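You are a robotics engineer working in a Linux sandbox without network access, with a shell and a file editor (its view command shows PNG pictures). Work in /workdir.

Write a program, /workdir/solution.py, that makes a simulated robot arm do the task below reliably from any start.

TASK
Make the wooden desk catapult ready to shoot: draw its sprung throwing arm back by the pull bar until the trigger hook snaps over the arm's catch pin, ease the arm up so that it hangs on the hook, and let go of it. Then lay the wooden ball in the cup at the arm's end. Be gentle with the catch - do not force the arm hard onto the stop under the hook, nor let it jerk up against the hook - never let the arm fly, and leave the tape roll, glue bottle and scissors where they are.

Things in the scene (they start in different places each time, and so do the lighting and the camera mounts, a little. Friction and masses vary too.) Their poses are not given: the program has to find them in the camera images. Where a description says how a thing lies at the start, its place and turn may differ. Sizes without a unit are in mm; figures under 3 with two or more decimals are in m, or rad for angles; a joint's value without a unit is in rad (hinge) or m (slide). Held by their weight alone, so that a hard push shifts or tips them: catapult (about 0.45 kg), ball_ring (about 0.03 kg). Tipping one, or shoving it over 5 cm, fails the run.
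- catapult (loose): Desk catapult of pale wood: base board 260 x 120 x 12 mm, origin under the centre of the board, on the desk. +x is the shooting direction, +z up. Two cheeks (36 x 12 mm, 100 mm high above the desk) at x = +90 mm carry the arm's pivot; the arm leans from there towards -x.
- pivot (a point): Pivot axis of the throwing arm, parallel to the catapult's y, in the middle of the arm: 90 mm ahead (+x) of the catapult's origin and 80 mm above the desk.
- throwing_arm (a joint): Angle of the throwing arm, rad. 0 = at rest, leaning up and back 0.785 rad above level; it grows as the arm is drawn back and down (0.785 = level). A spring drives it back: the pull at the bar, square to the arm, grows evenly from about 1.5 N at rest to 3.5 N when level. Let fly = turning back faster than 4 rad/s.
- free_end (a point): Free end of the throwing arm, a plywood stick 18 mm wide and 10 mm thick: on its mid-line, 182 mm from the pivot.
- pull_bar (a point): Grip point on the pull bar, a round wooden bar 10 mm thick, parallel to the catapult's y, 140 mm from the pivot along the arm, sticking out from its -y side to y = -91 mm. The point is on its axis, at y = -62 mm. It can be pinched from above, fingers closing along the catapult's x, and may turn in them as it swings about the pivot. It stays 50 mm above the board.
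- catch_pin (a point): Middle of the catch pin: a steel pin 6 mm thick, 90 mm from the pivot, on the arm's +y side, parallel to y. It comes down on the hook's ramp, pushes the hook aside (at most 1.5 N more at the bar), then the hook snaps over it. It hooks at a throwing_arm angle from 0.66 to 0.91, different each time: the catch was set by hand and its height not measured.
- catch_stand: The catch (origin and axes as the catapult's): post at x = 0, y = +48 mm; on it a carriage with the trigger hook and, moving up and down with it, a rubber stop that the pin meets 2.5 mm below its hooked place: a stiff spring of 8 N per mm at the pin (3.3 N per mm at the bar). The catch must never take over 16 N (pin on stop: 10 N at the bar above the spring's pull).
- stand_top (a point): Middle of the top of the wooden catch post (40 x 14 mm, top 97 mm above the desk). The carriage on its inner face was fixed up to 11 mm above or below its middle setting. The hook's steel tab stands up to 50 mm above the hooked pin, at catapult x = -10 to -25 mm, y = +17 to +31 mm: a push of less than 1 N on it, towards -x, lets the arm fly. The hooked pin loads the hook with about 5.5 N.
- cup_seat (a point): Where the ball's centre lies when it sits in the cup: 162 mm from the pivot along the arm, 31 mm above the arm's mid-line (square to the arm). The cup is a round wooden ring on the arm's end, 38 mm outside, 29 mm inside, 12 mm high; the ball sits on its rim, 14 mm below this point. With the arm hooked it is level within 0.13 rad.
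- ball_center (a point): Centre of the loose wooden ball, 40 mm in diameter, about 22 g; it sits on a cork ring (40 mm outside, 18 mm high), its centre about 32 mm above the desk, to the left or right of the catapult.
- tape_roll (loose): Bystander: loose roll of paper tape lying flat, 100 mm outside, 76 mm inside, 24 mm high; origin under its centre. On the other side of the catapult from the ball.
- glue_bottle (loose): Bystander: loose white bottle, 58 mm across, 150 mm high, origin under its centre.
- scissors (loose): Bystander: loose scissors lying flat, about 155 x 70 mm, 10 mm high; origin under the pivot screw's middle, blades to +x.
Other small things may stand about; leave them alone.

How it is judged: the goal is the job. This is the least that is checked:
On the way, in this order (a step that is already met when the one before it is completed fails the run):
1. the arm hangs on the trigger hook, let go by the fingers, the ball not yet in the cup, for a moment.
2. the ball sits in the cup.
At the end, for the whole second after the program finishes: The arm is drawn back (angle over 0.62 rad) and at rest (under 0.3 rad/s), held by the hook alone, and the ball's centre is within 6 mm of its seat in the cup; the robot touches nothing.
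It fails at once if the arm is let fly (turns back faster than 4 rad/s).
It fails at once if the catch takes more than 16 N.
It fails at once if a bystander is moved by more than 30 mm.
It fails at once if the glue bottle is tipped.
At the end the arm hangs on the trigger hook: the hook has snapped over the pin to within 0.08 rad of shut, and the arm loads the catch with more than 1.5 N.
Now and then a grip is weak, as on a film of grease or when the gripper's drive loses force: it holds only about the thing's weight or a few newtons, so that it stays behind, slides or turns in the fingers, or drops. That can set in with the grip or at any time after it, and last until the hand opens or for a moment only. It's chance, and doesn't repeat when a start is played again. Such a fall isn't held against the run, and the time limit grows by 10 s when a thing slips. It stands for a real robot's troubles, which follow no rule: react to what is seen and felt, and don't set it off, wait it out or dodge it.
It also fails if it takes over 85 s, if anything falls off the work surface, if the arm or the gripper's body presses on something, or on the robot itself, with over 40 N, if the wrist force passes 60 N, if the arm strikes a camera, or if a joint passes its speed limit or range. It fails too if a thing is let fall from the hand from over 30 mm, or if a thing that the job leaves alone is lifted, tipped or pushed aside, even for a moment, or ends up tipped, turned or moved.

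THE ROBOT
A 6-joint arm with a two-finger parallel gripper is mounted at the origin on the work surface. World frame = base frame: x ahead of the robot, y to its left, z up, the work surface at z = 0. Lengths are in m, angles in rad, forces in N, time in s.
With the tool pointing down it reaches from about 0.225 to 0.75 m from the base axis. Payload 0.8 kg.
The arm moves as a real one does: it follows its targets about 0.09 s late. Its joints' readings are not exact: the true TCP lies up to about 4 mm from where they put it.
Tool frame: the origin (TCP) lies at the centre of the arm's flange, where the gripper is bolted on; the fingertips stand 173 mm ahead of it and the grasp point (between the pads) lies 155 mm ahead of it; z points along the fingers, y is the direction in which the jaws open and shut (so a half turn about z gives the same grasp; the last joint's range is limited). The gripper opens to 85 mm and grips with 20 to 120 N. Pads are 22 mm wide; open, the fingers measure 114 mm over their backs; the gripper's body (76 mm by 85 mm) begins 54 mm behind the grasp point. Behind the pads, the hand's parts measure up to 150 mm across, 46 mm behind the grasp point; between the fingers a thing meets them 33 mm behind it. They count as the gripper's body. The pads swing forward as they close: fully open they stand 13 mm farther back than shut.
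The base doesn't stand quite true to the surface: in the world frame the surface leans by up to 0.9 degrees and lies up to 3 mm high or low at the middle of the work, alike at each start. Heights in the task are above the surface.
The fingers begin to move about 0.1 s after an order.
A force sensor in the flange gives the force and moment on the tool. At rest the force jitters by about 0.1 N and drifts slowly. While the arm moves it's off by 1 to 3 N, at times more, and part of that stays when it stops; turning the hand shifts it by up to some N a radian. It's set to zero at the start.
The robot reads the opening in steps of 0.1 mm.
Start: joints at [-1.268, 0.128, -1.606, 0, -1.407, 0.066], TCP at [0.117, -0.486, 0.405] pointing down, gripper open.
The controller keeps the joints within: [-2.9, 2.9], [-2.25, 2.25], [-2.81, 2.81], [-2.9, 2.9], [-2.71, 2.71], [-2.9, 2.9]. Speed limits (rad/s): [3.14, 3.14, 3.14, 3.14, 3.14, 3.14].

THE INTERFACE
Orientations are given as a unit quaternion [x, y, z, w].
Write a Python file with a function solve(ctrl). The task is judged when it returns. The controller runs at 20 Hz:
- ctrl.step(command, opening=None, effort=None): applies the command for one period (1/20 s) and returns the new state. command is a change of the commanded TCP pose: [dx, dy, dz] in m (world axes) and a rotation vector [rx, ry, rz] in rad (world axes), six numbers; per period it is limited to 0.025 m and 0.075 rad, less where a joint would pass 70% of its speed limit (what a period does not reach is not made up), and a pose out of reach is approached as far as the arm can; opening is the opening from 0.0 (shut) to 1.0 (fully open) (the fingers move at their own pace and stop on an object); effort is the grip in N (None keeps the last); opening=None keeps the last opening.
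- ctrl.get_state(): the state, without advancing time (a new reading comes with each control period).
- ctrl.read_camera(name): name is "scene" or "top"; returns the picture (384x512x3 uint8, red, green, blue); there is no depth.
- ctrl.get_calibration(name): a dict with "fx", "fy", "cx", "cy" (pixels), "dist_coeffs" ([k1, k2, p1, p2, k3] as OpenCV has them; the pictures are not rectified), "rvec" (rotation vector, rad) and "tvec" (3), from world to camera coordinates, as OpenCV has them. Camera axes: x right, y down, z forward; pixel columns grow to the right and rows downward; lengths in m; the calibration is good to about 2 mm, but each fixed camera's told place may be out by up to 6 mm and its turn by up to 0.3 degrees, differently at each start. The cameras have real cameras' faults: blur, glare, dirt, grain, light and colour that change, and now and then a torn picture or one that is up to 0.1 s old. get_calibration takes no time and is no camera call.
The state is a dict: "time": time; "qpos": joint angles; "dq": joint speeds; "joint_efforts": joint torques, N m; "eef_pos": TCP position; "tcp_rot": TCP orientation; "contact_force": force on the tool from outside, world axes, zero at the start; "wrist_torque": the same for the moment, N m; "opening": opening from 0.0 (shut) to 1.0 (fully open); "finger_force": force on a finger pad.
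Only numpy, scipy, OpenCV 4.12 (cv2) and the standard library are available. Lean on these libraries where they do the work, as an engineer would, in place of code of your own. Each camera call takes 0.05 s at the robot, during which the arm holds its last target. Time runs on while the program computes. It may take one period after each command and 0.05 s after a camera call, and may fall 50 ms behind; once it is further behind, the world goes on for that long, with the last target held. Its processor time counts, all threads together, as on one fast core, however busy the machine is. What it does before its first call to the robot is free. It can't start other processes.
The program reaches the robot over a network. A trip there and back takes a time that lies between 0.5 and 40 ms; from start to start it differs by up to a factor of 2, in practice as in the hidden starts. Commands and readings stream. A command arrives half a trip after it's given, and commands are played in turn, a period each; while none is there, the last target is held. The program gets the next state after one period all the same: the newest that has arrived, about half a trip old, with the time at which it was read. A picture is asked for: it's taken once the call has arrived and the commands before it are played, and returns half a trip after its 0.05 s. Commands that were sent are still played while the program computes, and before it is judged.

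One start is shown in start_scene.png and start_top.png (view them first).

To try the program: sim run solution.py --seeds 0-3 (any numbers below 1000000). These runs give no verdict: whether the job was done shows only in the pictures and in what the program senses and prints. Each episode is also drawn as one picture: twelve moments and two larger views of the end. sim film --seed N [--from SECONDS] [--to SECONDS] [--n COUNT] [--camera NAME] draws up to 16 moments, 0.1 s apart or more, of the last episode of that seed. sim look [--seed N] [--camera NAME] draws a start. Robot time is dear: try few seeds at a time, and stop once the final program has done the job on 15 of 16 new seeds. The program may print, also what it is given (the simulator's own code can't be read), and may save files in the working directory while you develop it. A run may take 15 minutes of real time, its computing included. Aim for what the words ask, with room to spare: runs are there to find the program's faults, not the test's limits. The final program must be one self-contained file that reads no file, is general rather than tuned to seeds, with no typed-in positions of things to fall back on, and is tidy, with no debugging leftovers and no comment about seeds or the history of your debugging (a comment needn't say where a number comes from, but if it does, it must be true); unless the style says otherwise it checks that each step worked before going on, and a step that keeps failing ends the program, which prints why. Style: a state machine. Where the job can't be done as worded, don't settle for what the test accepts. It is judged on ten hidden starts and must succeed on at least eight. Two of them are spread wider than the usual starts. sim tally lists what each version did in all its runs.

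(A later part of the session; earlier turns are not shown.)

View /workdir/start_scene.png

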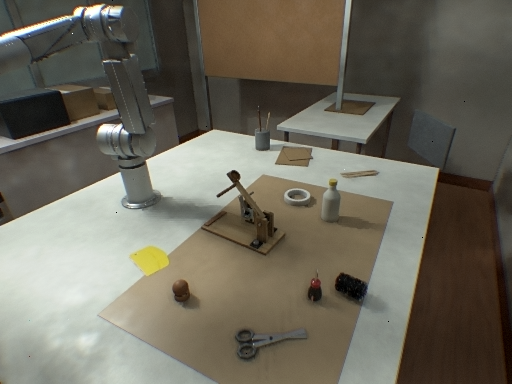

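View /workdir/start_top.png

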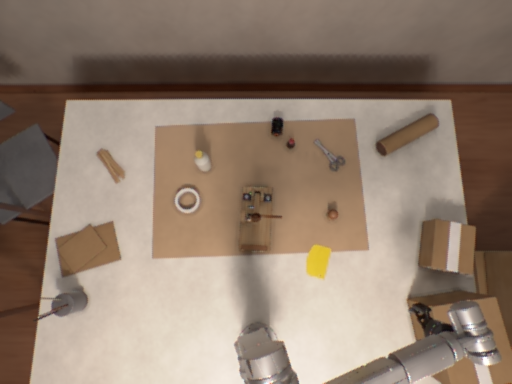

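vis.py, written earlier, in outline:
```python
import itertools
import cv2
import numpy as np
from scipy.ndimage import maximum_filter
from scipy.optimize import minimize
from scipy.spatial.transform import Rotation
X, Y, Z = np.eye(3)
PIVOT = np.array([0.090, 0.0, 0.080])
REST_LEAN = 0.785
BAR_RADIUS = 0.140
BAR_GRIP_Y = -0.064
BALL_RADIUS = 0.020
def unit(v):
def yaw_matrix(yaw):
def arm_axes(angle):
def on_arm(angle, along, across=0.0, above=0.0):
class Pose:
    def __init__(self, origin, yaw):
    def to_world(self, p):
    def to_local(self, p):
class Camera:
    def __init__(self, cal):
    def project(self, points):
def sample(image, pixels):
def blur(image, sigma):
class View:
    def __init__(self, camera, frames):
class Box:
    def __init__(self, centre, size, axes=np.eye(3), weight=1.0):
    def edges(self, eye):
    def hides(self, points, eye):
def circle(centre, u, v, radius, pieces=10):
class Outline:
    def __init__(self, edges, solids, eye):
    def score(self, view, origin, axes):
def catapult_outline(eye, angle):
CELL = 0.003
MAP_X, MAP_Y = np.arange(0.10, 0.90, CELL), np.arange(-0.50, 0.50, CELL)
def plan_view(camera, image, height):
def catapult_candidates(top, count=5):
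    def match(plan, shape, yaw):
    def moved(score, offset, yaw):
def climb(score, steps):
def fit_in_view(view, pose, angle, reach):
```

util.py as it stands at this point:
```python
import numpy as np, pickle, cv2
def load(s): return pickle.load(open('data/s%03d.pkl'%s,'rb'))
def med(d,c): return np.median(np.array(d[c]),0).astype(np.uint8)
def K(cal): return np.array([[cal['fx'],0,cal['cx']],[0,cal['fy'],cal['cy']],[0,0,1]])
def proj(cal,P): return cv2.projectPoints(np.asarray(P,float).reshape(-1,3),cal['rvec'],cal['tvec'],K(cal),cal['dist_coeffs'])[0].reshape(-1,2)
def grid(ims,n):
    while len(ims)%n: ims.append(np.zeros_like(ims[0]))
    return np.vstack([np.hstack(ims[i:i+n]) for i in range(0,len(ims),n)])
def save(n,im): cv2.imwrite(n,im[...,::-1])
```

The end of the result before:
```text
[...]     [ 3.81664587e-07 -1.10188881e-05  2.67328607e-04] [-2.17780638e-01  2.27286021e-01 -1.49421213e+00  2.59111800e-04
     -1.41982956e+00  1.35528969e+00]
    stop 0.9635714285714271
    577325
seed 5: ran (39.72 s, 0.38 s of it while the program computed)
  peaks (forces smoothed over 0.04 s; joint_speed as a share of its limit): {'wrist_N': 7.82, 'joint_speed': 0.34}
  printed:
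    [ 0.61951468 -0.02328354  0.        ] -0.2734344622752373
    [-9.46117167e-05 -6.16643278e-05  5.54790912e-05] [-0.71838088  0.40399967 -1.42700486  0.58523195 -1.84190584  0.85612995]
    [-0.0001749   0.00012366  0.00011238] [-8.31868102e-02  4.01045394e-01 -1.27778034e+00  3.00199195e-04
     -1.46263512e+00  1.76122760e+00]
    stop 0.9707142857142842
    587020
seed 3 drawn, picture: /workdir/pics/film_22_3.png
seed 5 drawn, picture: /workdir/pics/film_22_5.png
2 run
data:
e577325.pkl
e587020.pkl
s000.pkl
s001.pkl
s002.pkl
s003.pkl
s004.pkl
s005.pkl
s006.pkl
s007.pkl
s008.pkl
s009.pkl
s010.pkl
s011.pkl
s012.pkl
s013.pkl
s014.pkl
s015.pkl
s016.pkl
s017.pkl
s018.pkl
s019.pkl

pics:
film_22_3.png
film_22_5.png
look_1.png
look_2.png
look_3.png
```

```bash
cd /workdir; cat > pl.py <<'E'
import numpy as np, cv2, pickle, sys
def plot(series,t,tags,w=1700,h=200):
    out=[]
    for name,ys in series:
        im=np.full((h,w,3),255,np.uint8);ys=np.array(ys).reshape(len(t),-1);lo,hi=ys.min(),ys.max()+1e-9
        X=((t-t[0])/(t[-1]-t[0])*(w-60)+50).astype(int)
        st=10**np.floor(np.log10((hi-lo)/2.01));st*=2 if (hi-lo)/st>12 else 1
        for g in np.arange(np.ceil(lo/st)*st,hi,st):
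            y=int(h-8-(g-lo)/(hi-lo)*(h-20));cv2.line(im,(50,y),(w,y),(225,225,225));cv2.putText(im,'%.4g'%round(g,6),(2,y+4),0,.35,(0,0,0))
        for i in range(len(t)):
            if i==0 or tags[i]!=tags[i-1]: cv2.line(im,(X[i],0),(X[i],h),(180,180,180));cv2.putText(im,'%s %.1f'%(tags[i],t[i]),(X[i],22+10*(i%3)),0,.35,(0,0,0))
        for k in range(ys.shape[1]):
            cv2.polylines(im,[np.c_[X,(h-8-(ys[:,k]-lo)/(hi-lo)*(h-20)).astype(int)]],0,[(0,0,255),(0,160,0),(255,0,0),(0,0,0)][k],1,cv2.LINE_AA)
        cv2.putText(im,name,(60,10),0,.45,(0,0,0));out.append(im)
    return np.vstack(out)
E
python3 - <<'E'
from pl import *
from vis import *
from util import grid,save
o=[];P=[]
for f in('577325','587020'):
    d=pickle.load(open(f'data/e{f}.pkl','rb'));L=d['log'];pose=Pose(*d['pose'])
    g=lambda k:np.array([l[k] for l in L])
    p=pose.to_local(g('at'))-PIVOT;a=REST_LEAN-np.arctan2(p[:,2],-p[:,0])
    F=g('contact_force')@pose.axes;Fa=np.array([f@arm_axes(x) for f,x in zip(F,a)])
    o.append(plot([('F cat',F),('F arm rad,y,tan',Fa),('finger',np.c_[g('finger_force'),g('opening')*85]),('err mm',(g('at')-g('cmd')).clip(-.003,.003)@pose.axes*1e3)],g('time'),g('tag')))
    for fr,st,tag in d['pics'][1:]:
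        for c in fr:
            u=Camera(d['cal'][c]).project(st['eef_pos']+Rotation.from_quat(st['tcp_rot']).apply(Z*.155)).astype(int)
            im=np.pad(np.median(fr[c],0).astype(np.uint8),((50,50),(50,50),(0,0)))
            P.append(cv2.resize(im[u[1]:u[1]+100,u[0]:u[0]+100],None,fx=3,fy=3,interpolation=cv2.INTER_CUBIC))
cv2.imwrite('a.png',np.vstack(o));save('b.png',grid(P,6))
E
```

View /workdir/a.png

View /workdir/b.png

View /workdir/pics/film_22_3.png

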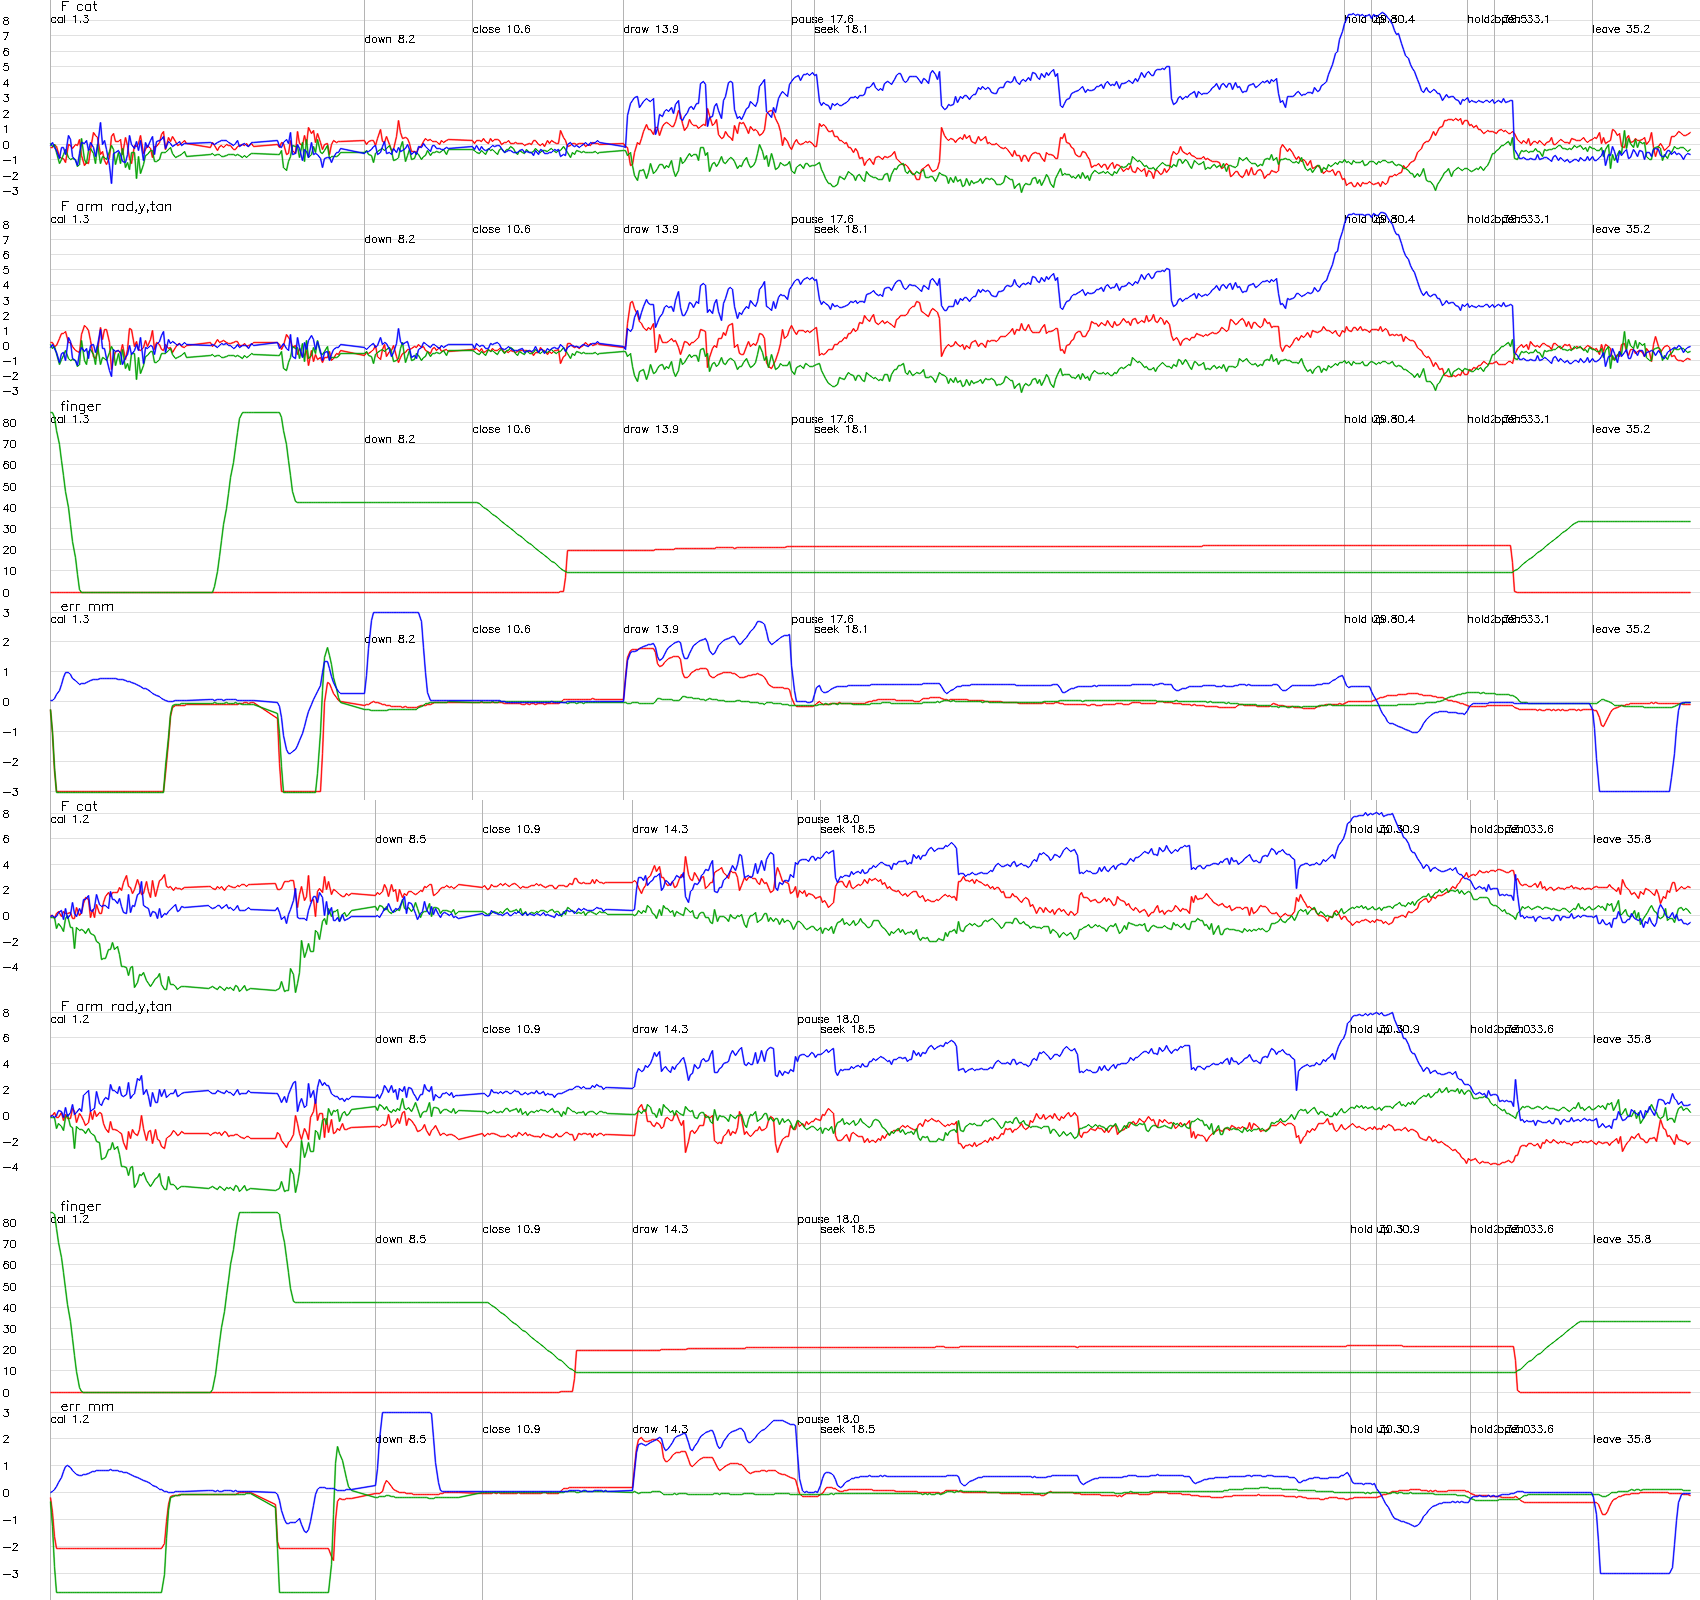

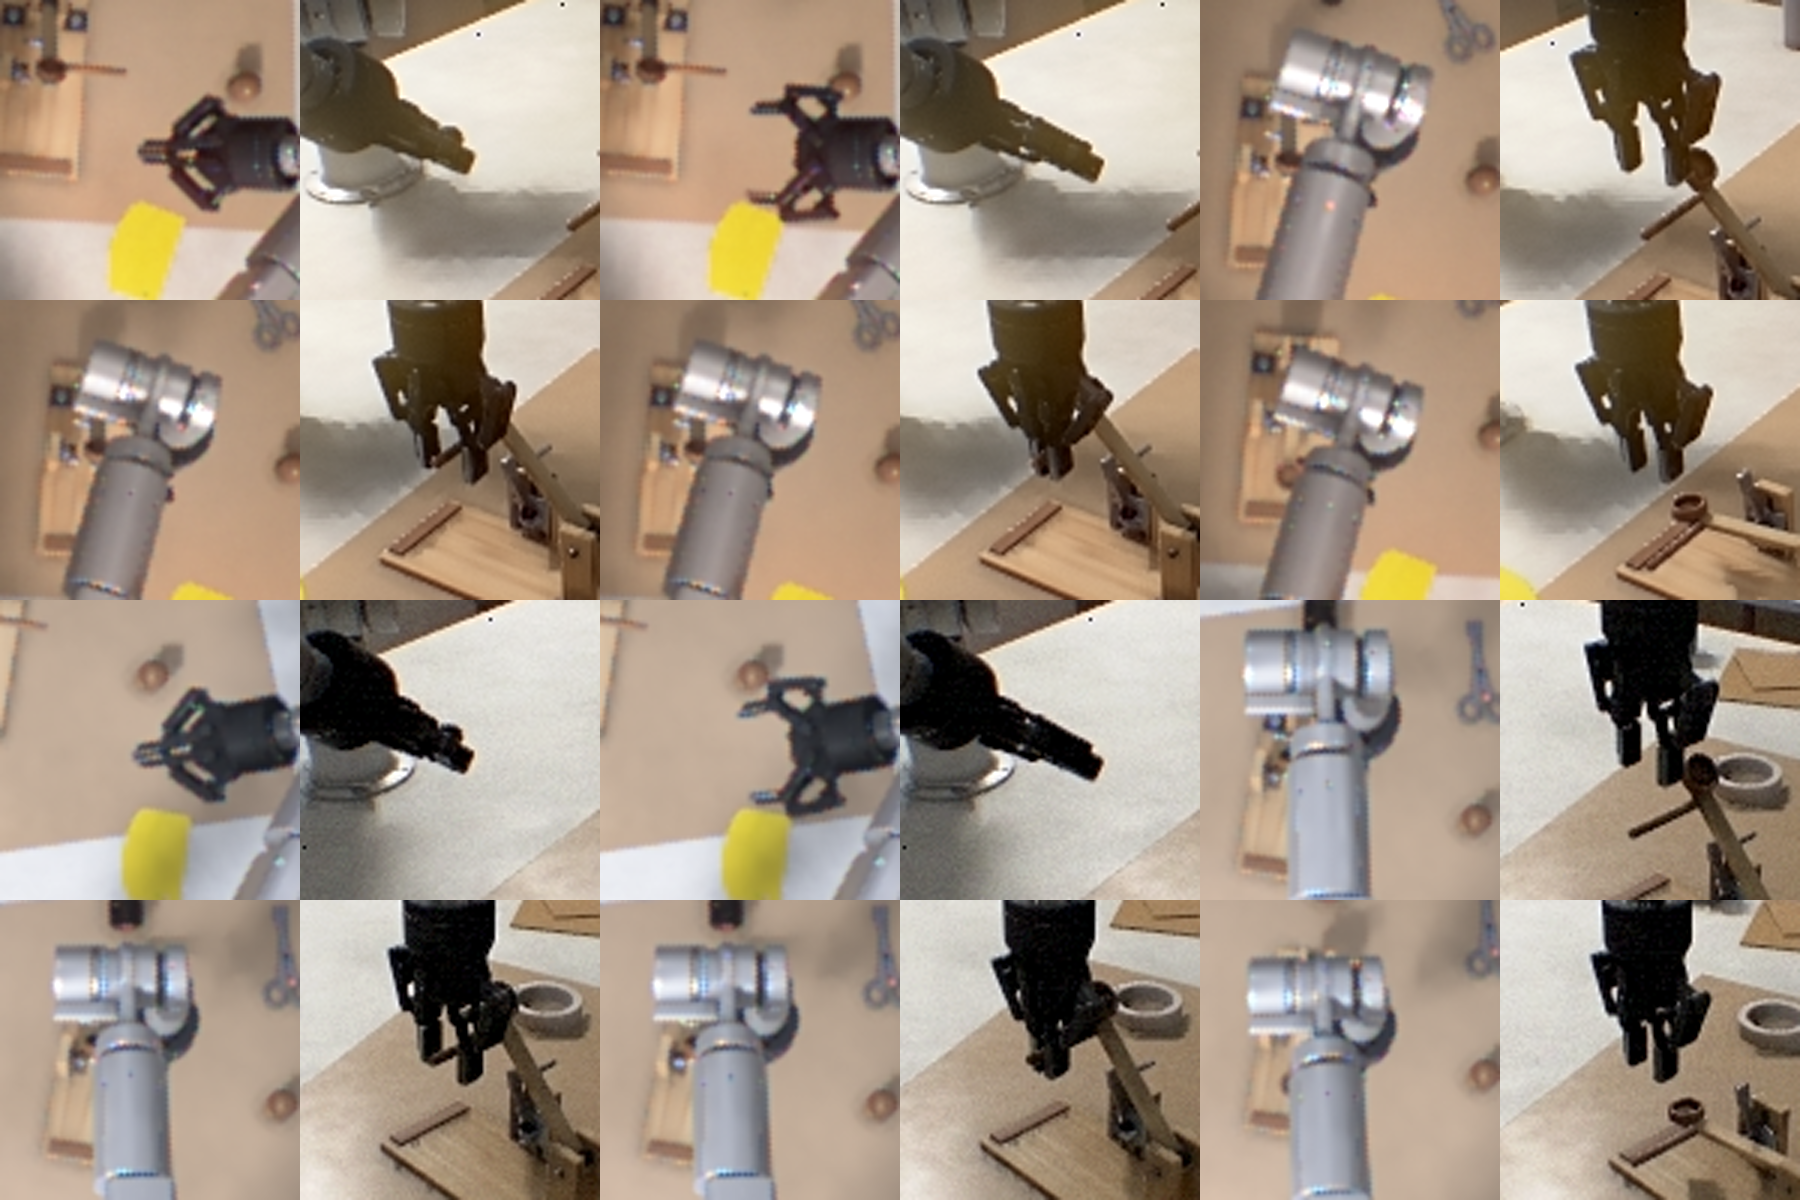

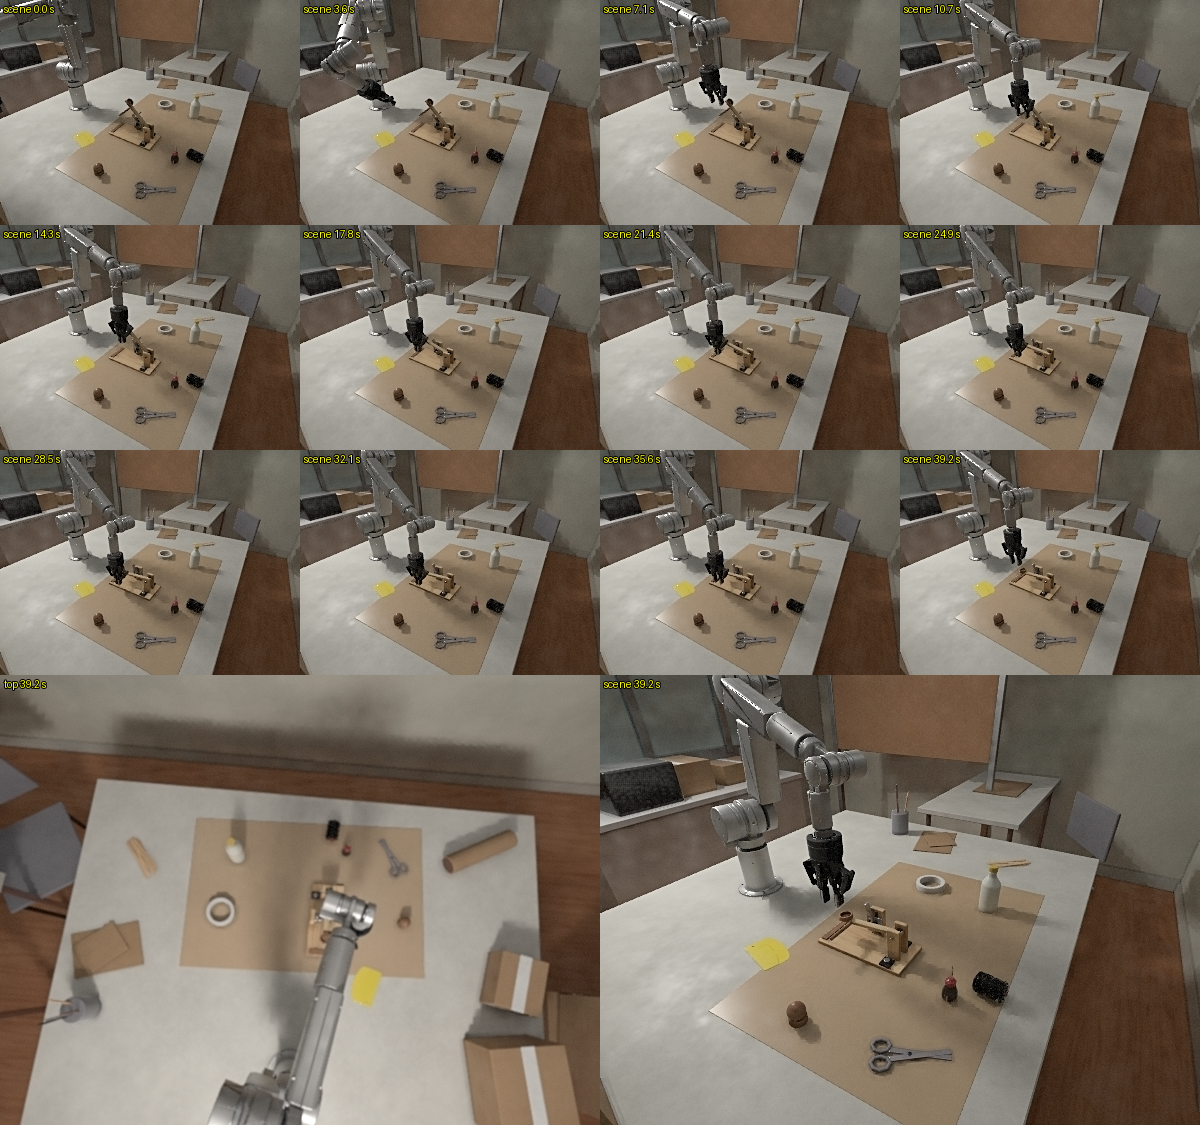

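```bash
cd /workdir; cat > k.py <<'E'
from vis import *
import pickle
from scipy.optimize import least_squares
np.set_printoptions(precision=4,suppress=True)
L=[]
for f in('577325','587020'):
    d=pickle.load(open(f'data/e{f}.pkl','rb'));L+=d['log']
    cam=Camera(d['cal']['scene'])
    v0=View(cam,d['pics'][0][0]['scene']);v1=View(cam,d['pics'][-1][0]['scene'])
    p0,_=fit_in_view(v0,Pose(*d['pose']),0,.009)
    r=[(a,)+fit_in_view(v1,p0,a,.006) for a in np.arange(.62,.96,.02)]
    a,p1,s=max(r,key=lambda x:x[2]);print(a,s,p0.to_local(p1.origin),p1.yaw-p0.yaw,np.array([x[2] for x in r]))
q=np.array([l['qpos'] for l in L[::5]]);P=np.array([l['eef_pos'] for l in L[::5]]);Q=Rotation.from_quat([l['tcp_rot'] for l in L[::5]])
rv=lambda ax,a:Rotation.from_rotvec(np.outer(a,ax))
def fk(q,x,sg):
    R1=rv(Z,q[:,0]);R2=R1*rv(Y,q[:,1]);R3=R2*rv(-Y,q[:,2]);R4=R3*rv(Z*sg[0],q[:,3]);R5=R4*rv(-Y,q[:,4]);R6=R5*rv(Z*sg[1],q[:,5])
    return R1.apply([x[0],x[7],x[1]])+R2.apply([x[2],0,x[3]])+R3.apply([x[4],0,x[5]])+R5.apply([0,0,x[6]]),R6
for sg in((1,1),(1,-1),(-1,1),(-1,-1)):
    r=least_squares(lambda x:(fk(q,x,sg)[0]-P).ravel(),np.zeros(8));e=(fk(q,r.x,sg)[1].inv()*Q).as_rotvec();print(sg,r.x,abs(r.fun).max(),e[0],abs(e).std(0))
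E
python3 k.py
```

```text
0.9000000000000002 0.44572884615438213 [-0.0002  0.0012  0.0013] -0.014092817197502284 [0.3786 0.3798 0.3823 0.3777 0.3705 0.3819 0.3968 0.3996 0.3911 0.3919
 0.405  0.4225 0.4384 0.4457 0.4457 0.4313 0.4065]
0.9000000000000002 0.456774357280173 [-0.0024 -0.0006  0.0015] -9.98868449871293e-05 [0.3782 0.3678 0.3733 0.3794 0.3749 0.3705 0.3774 0.3849 0.3858 0.3909
 0.4022 0.4217 0.4256 0.4469 0.4568 0.441  0.4152]
(1, 1) [ 0.008   0.245   0.0127  0.365   0.0035  0.4374  0.1305 -0.0323] 0.01776709774182167 [-0.     -0.      3.1414] [0. 0. 0.]
(1, -1) [ 0.008   0.245   0.0127  0.365   0.0035  0.4374  0.1305 -0.0323] 0.01776709774182167 [ 0.    0.   -3.01] [0.     0.     0.5623]
(-1, 1) [-0.0083  0.0596 -0.0034  0.3327 -0.0694  0.4449 -0.0199 -0.0267] 0.08183059018577377 [0.     0.0004 3.1414] [0.3177 0.2776 0.189 ]
(-1, -1) [-0.0083  0.0596 -0.0034  0.3327 -0.0694  0.4449 -0.0199 -0.0267] 0.08183059018577377 [ 0.     -0.0004 -3.0099] [0.     0.3419 0.5794]
```

```bash
cd /workdir; python3 - <<'E'
from vis import *
import pickle
from util import grid,save,load
P=[]
for f in('577325','587020'):
    d=pickle.load(open(f'data/e{f}.pkl','rb'))
    fr,st,tag=d['pics'][1];R=Rotation.from_quat(st['tcp_rot'])
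    for c in fr:
        cam=Camera(d['cal'][c]);u=cam.project(st['eef_pos']+R.apply(Z*.12)).astype(int)
        im=np.median(fr[c],0).astype(np.uint8);k=8
        im=cv2.resize(im[u[1]-35:u[1]+35,u[0]-35:u[0]+35],None,fx=k,fy=k,interpolation=cv2.INTER_CUBIC)
        for b in (Box((0,0,.1545),(.022,.015,.037)),):
          for e in b.edges(R.inv().apply(cam.centre-st['eef_pos'])):
            q=((cam.project(st['eef_pos']+R.apply(e))-(u-35)+.5)*k-.5).astype(int);cv2.line(im,q[0],q[1],(0,255,0))
        P.append(im)
    fr=d['pics'][1][0]['top'];cam=Camera(d['cal']['top'])
    y,z=np.meshgrid(np.arange(-.093,.093,1/3000),np.arange(.186,0,-1/3000),indexing='ij')
    im=sample(np.median(fr,0).astype(np.uint8),cam.project(st['eef_pos']+np.stack([0*y,y,z],-1)@R.as_matrix().T))
    im=cv2.resize(im,(560,560));im[10::30,::4]=(0,255,0);im[::4,18::30]=(0,255,0);P.append(im)
save('a.png',grid(P,3))
P=[]
for s in range(20):
    d=load(s)
    cam=Camera(d['cal_top']);im=np.median(d['top'],0).astype(np.float32)+4
    c=np.log(im[...,0]/im[...,1]);c=blur(c,1.5)-blur(c,8)
    g=np.log(im.mean(2));g=blur(g,1.5)-blur(g,8)
    P.append(np.clip(128+c*1200,0,255).astype(np.uint8)[100:290,130:390])
cv2.imwrite('b.png',cv2.resize(grid(P,4),None,fx=1.5,fy=1.5))
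E
```

View /workdir/a.png

View /workdir/b.png

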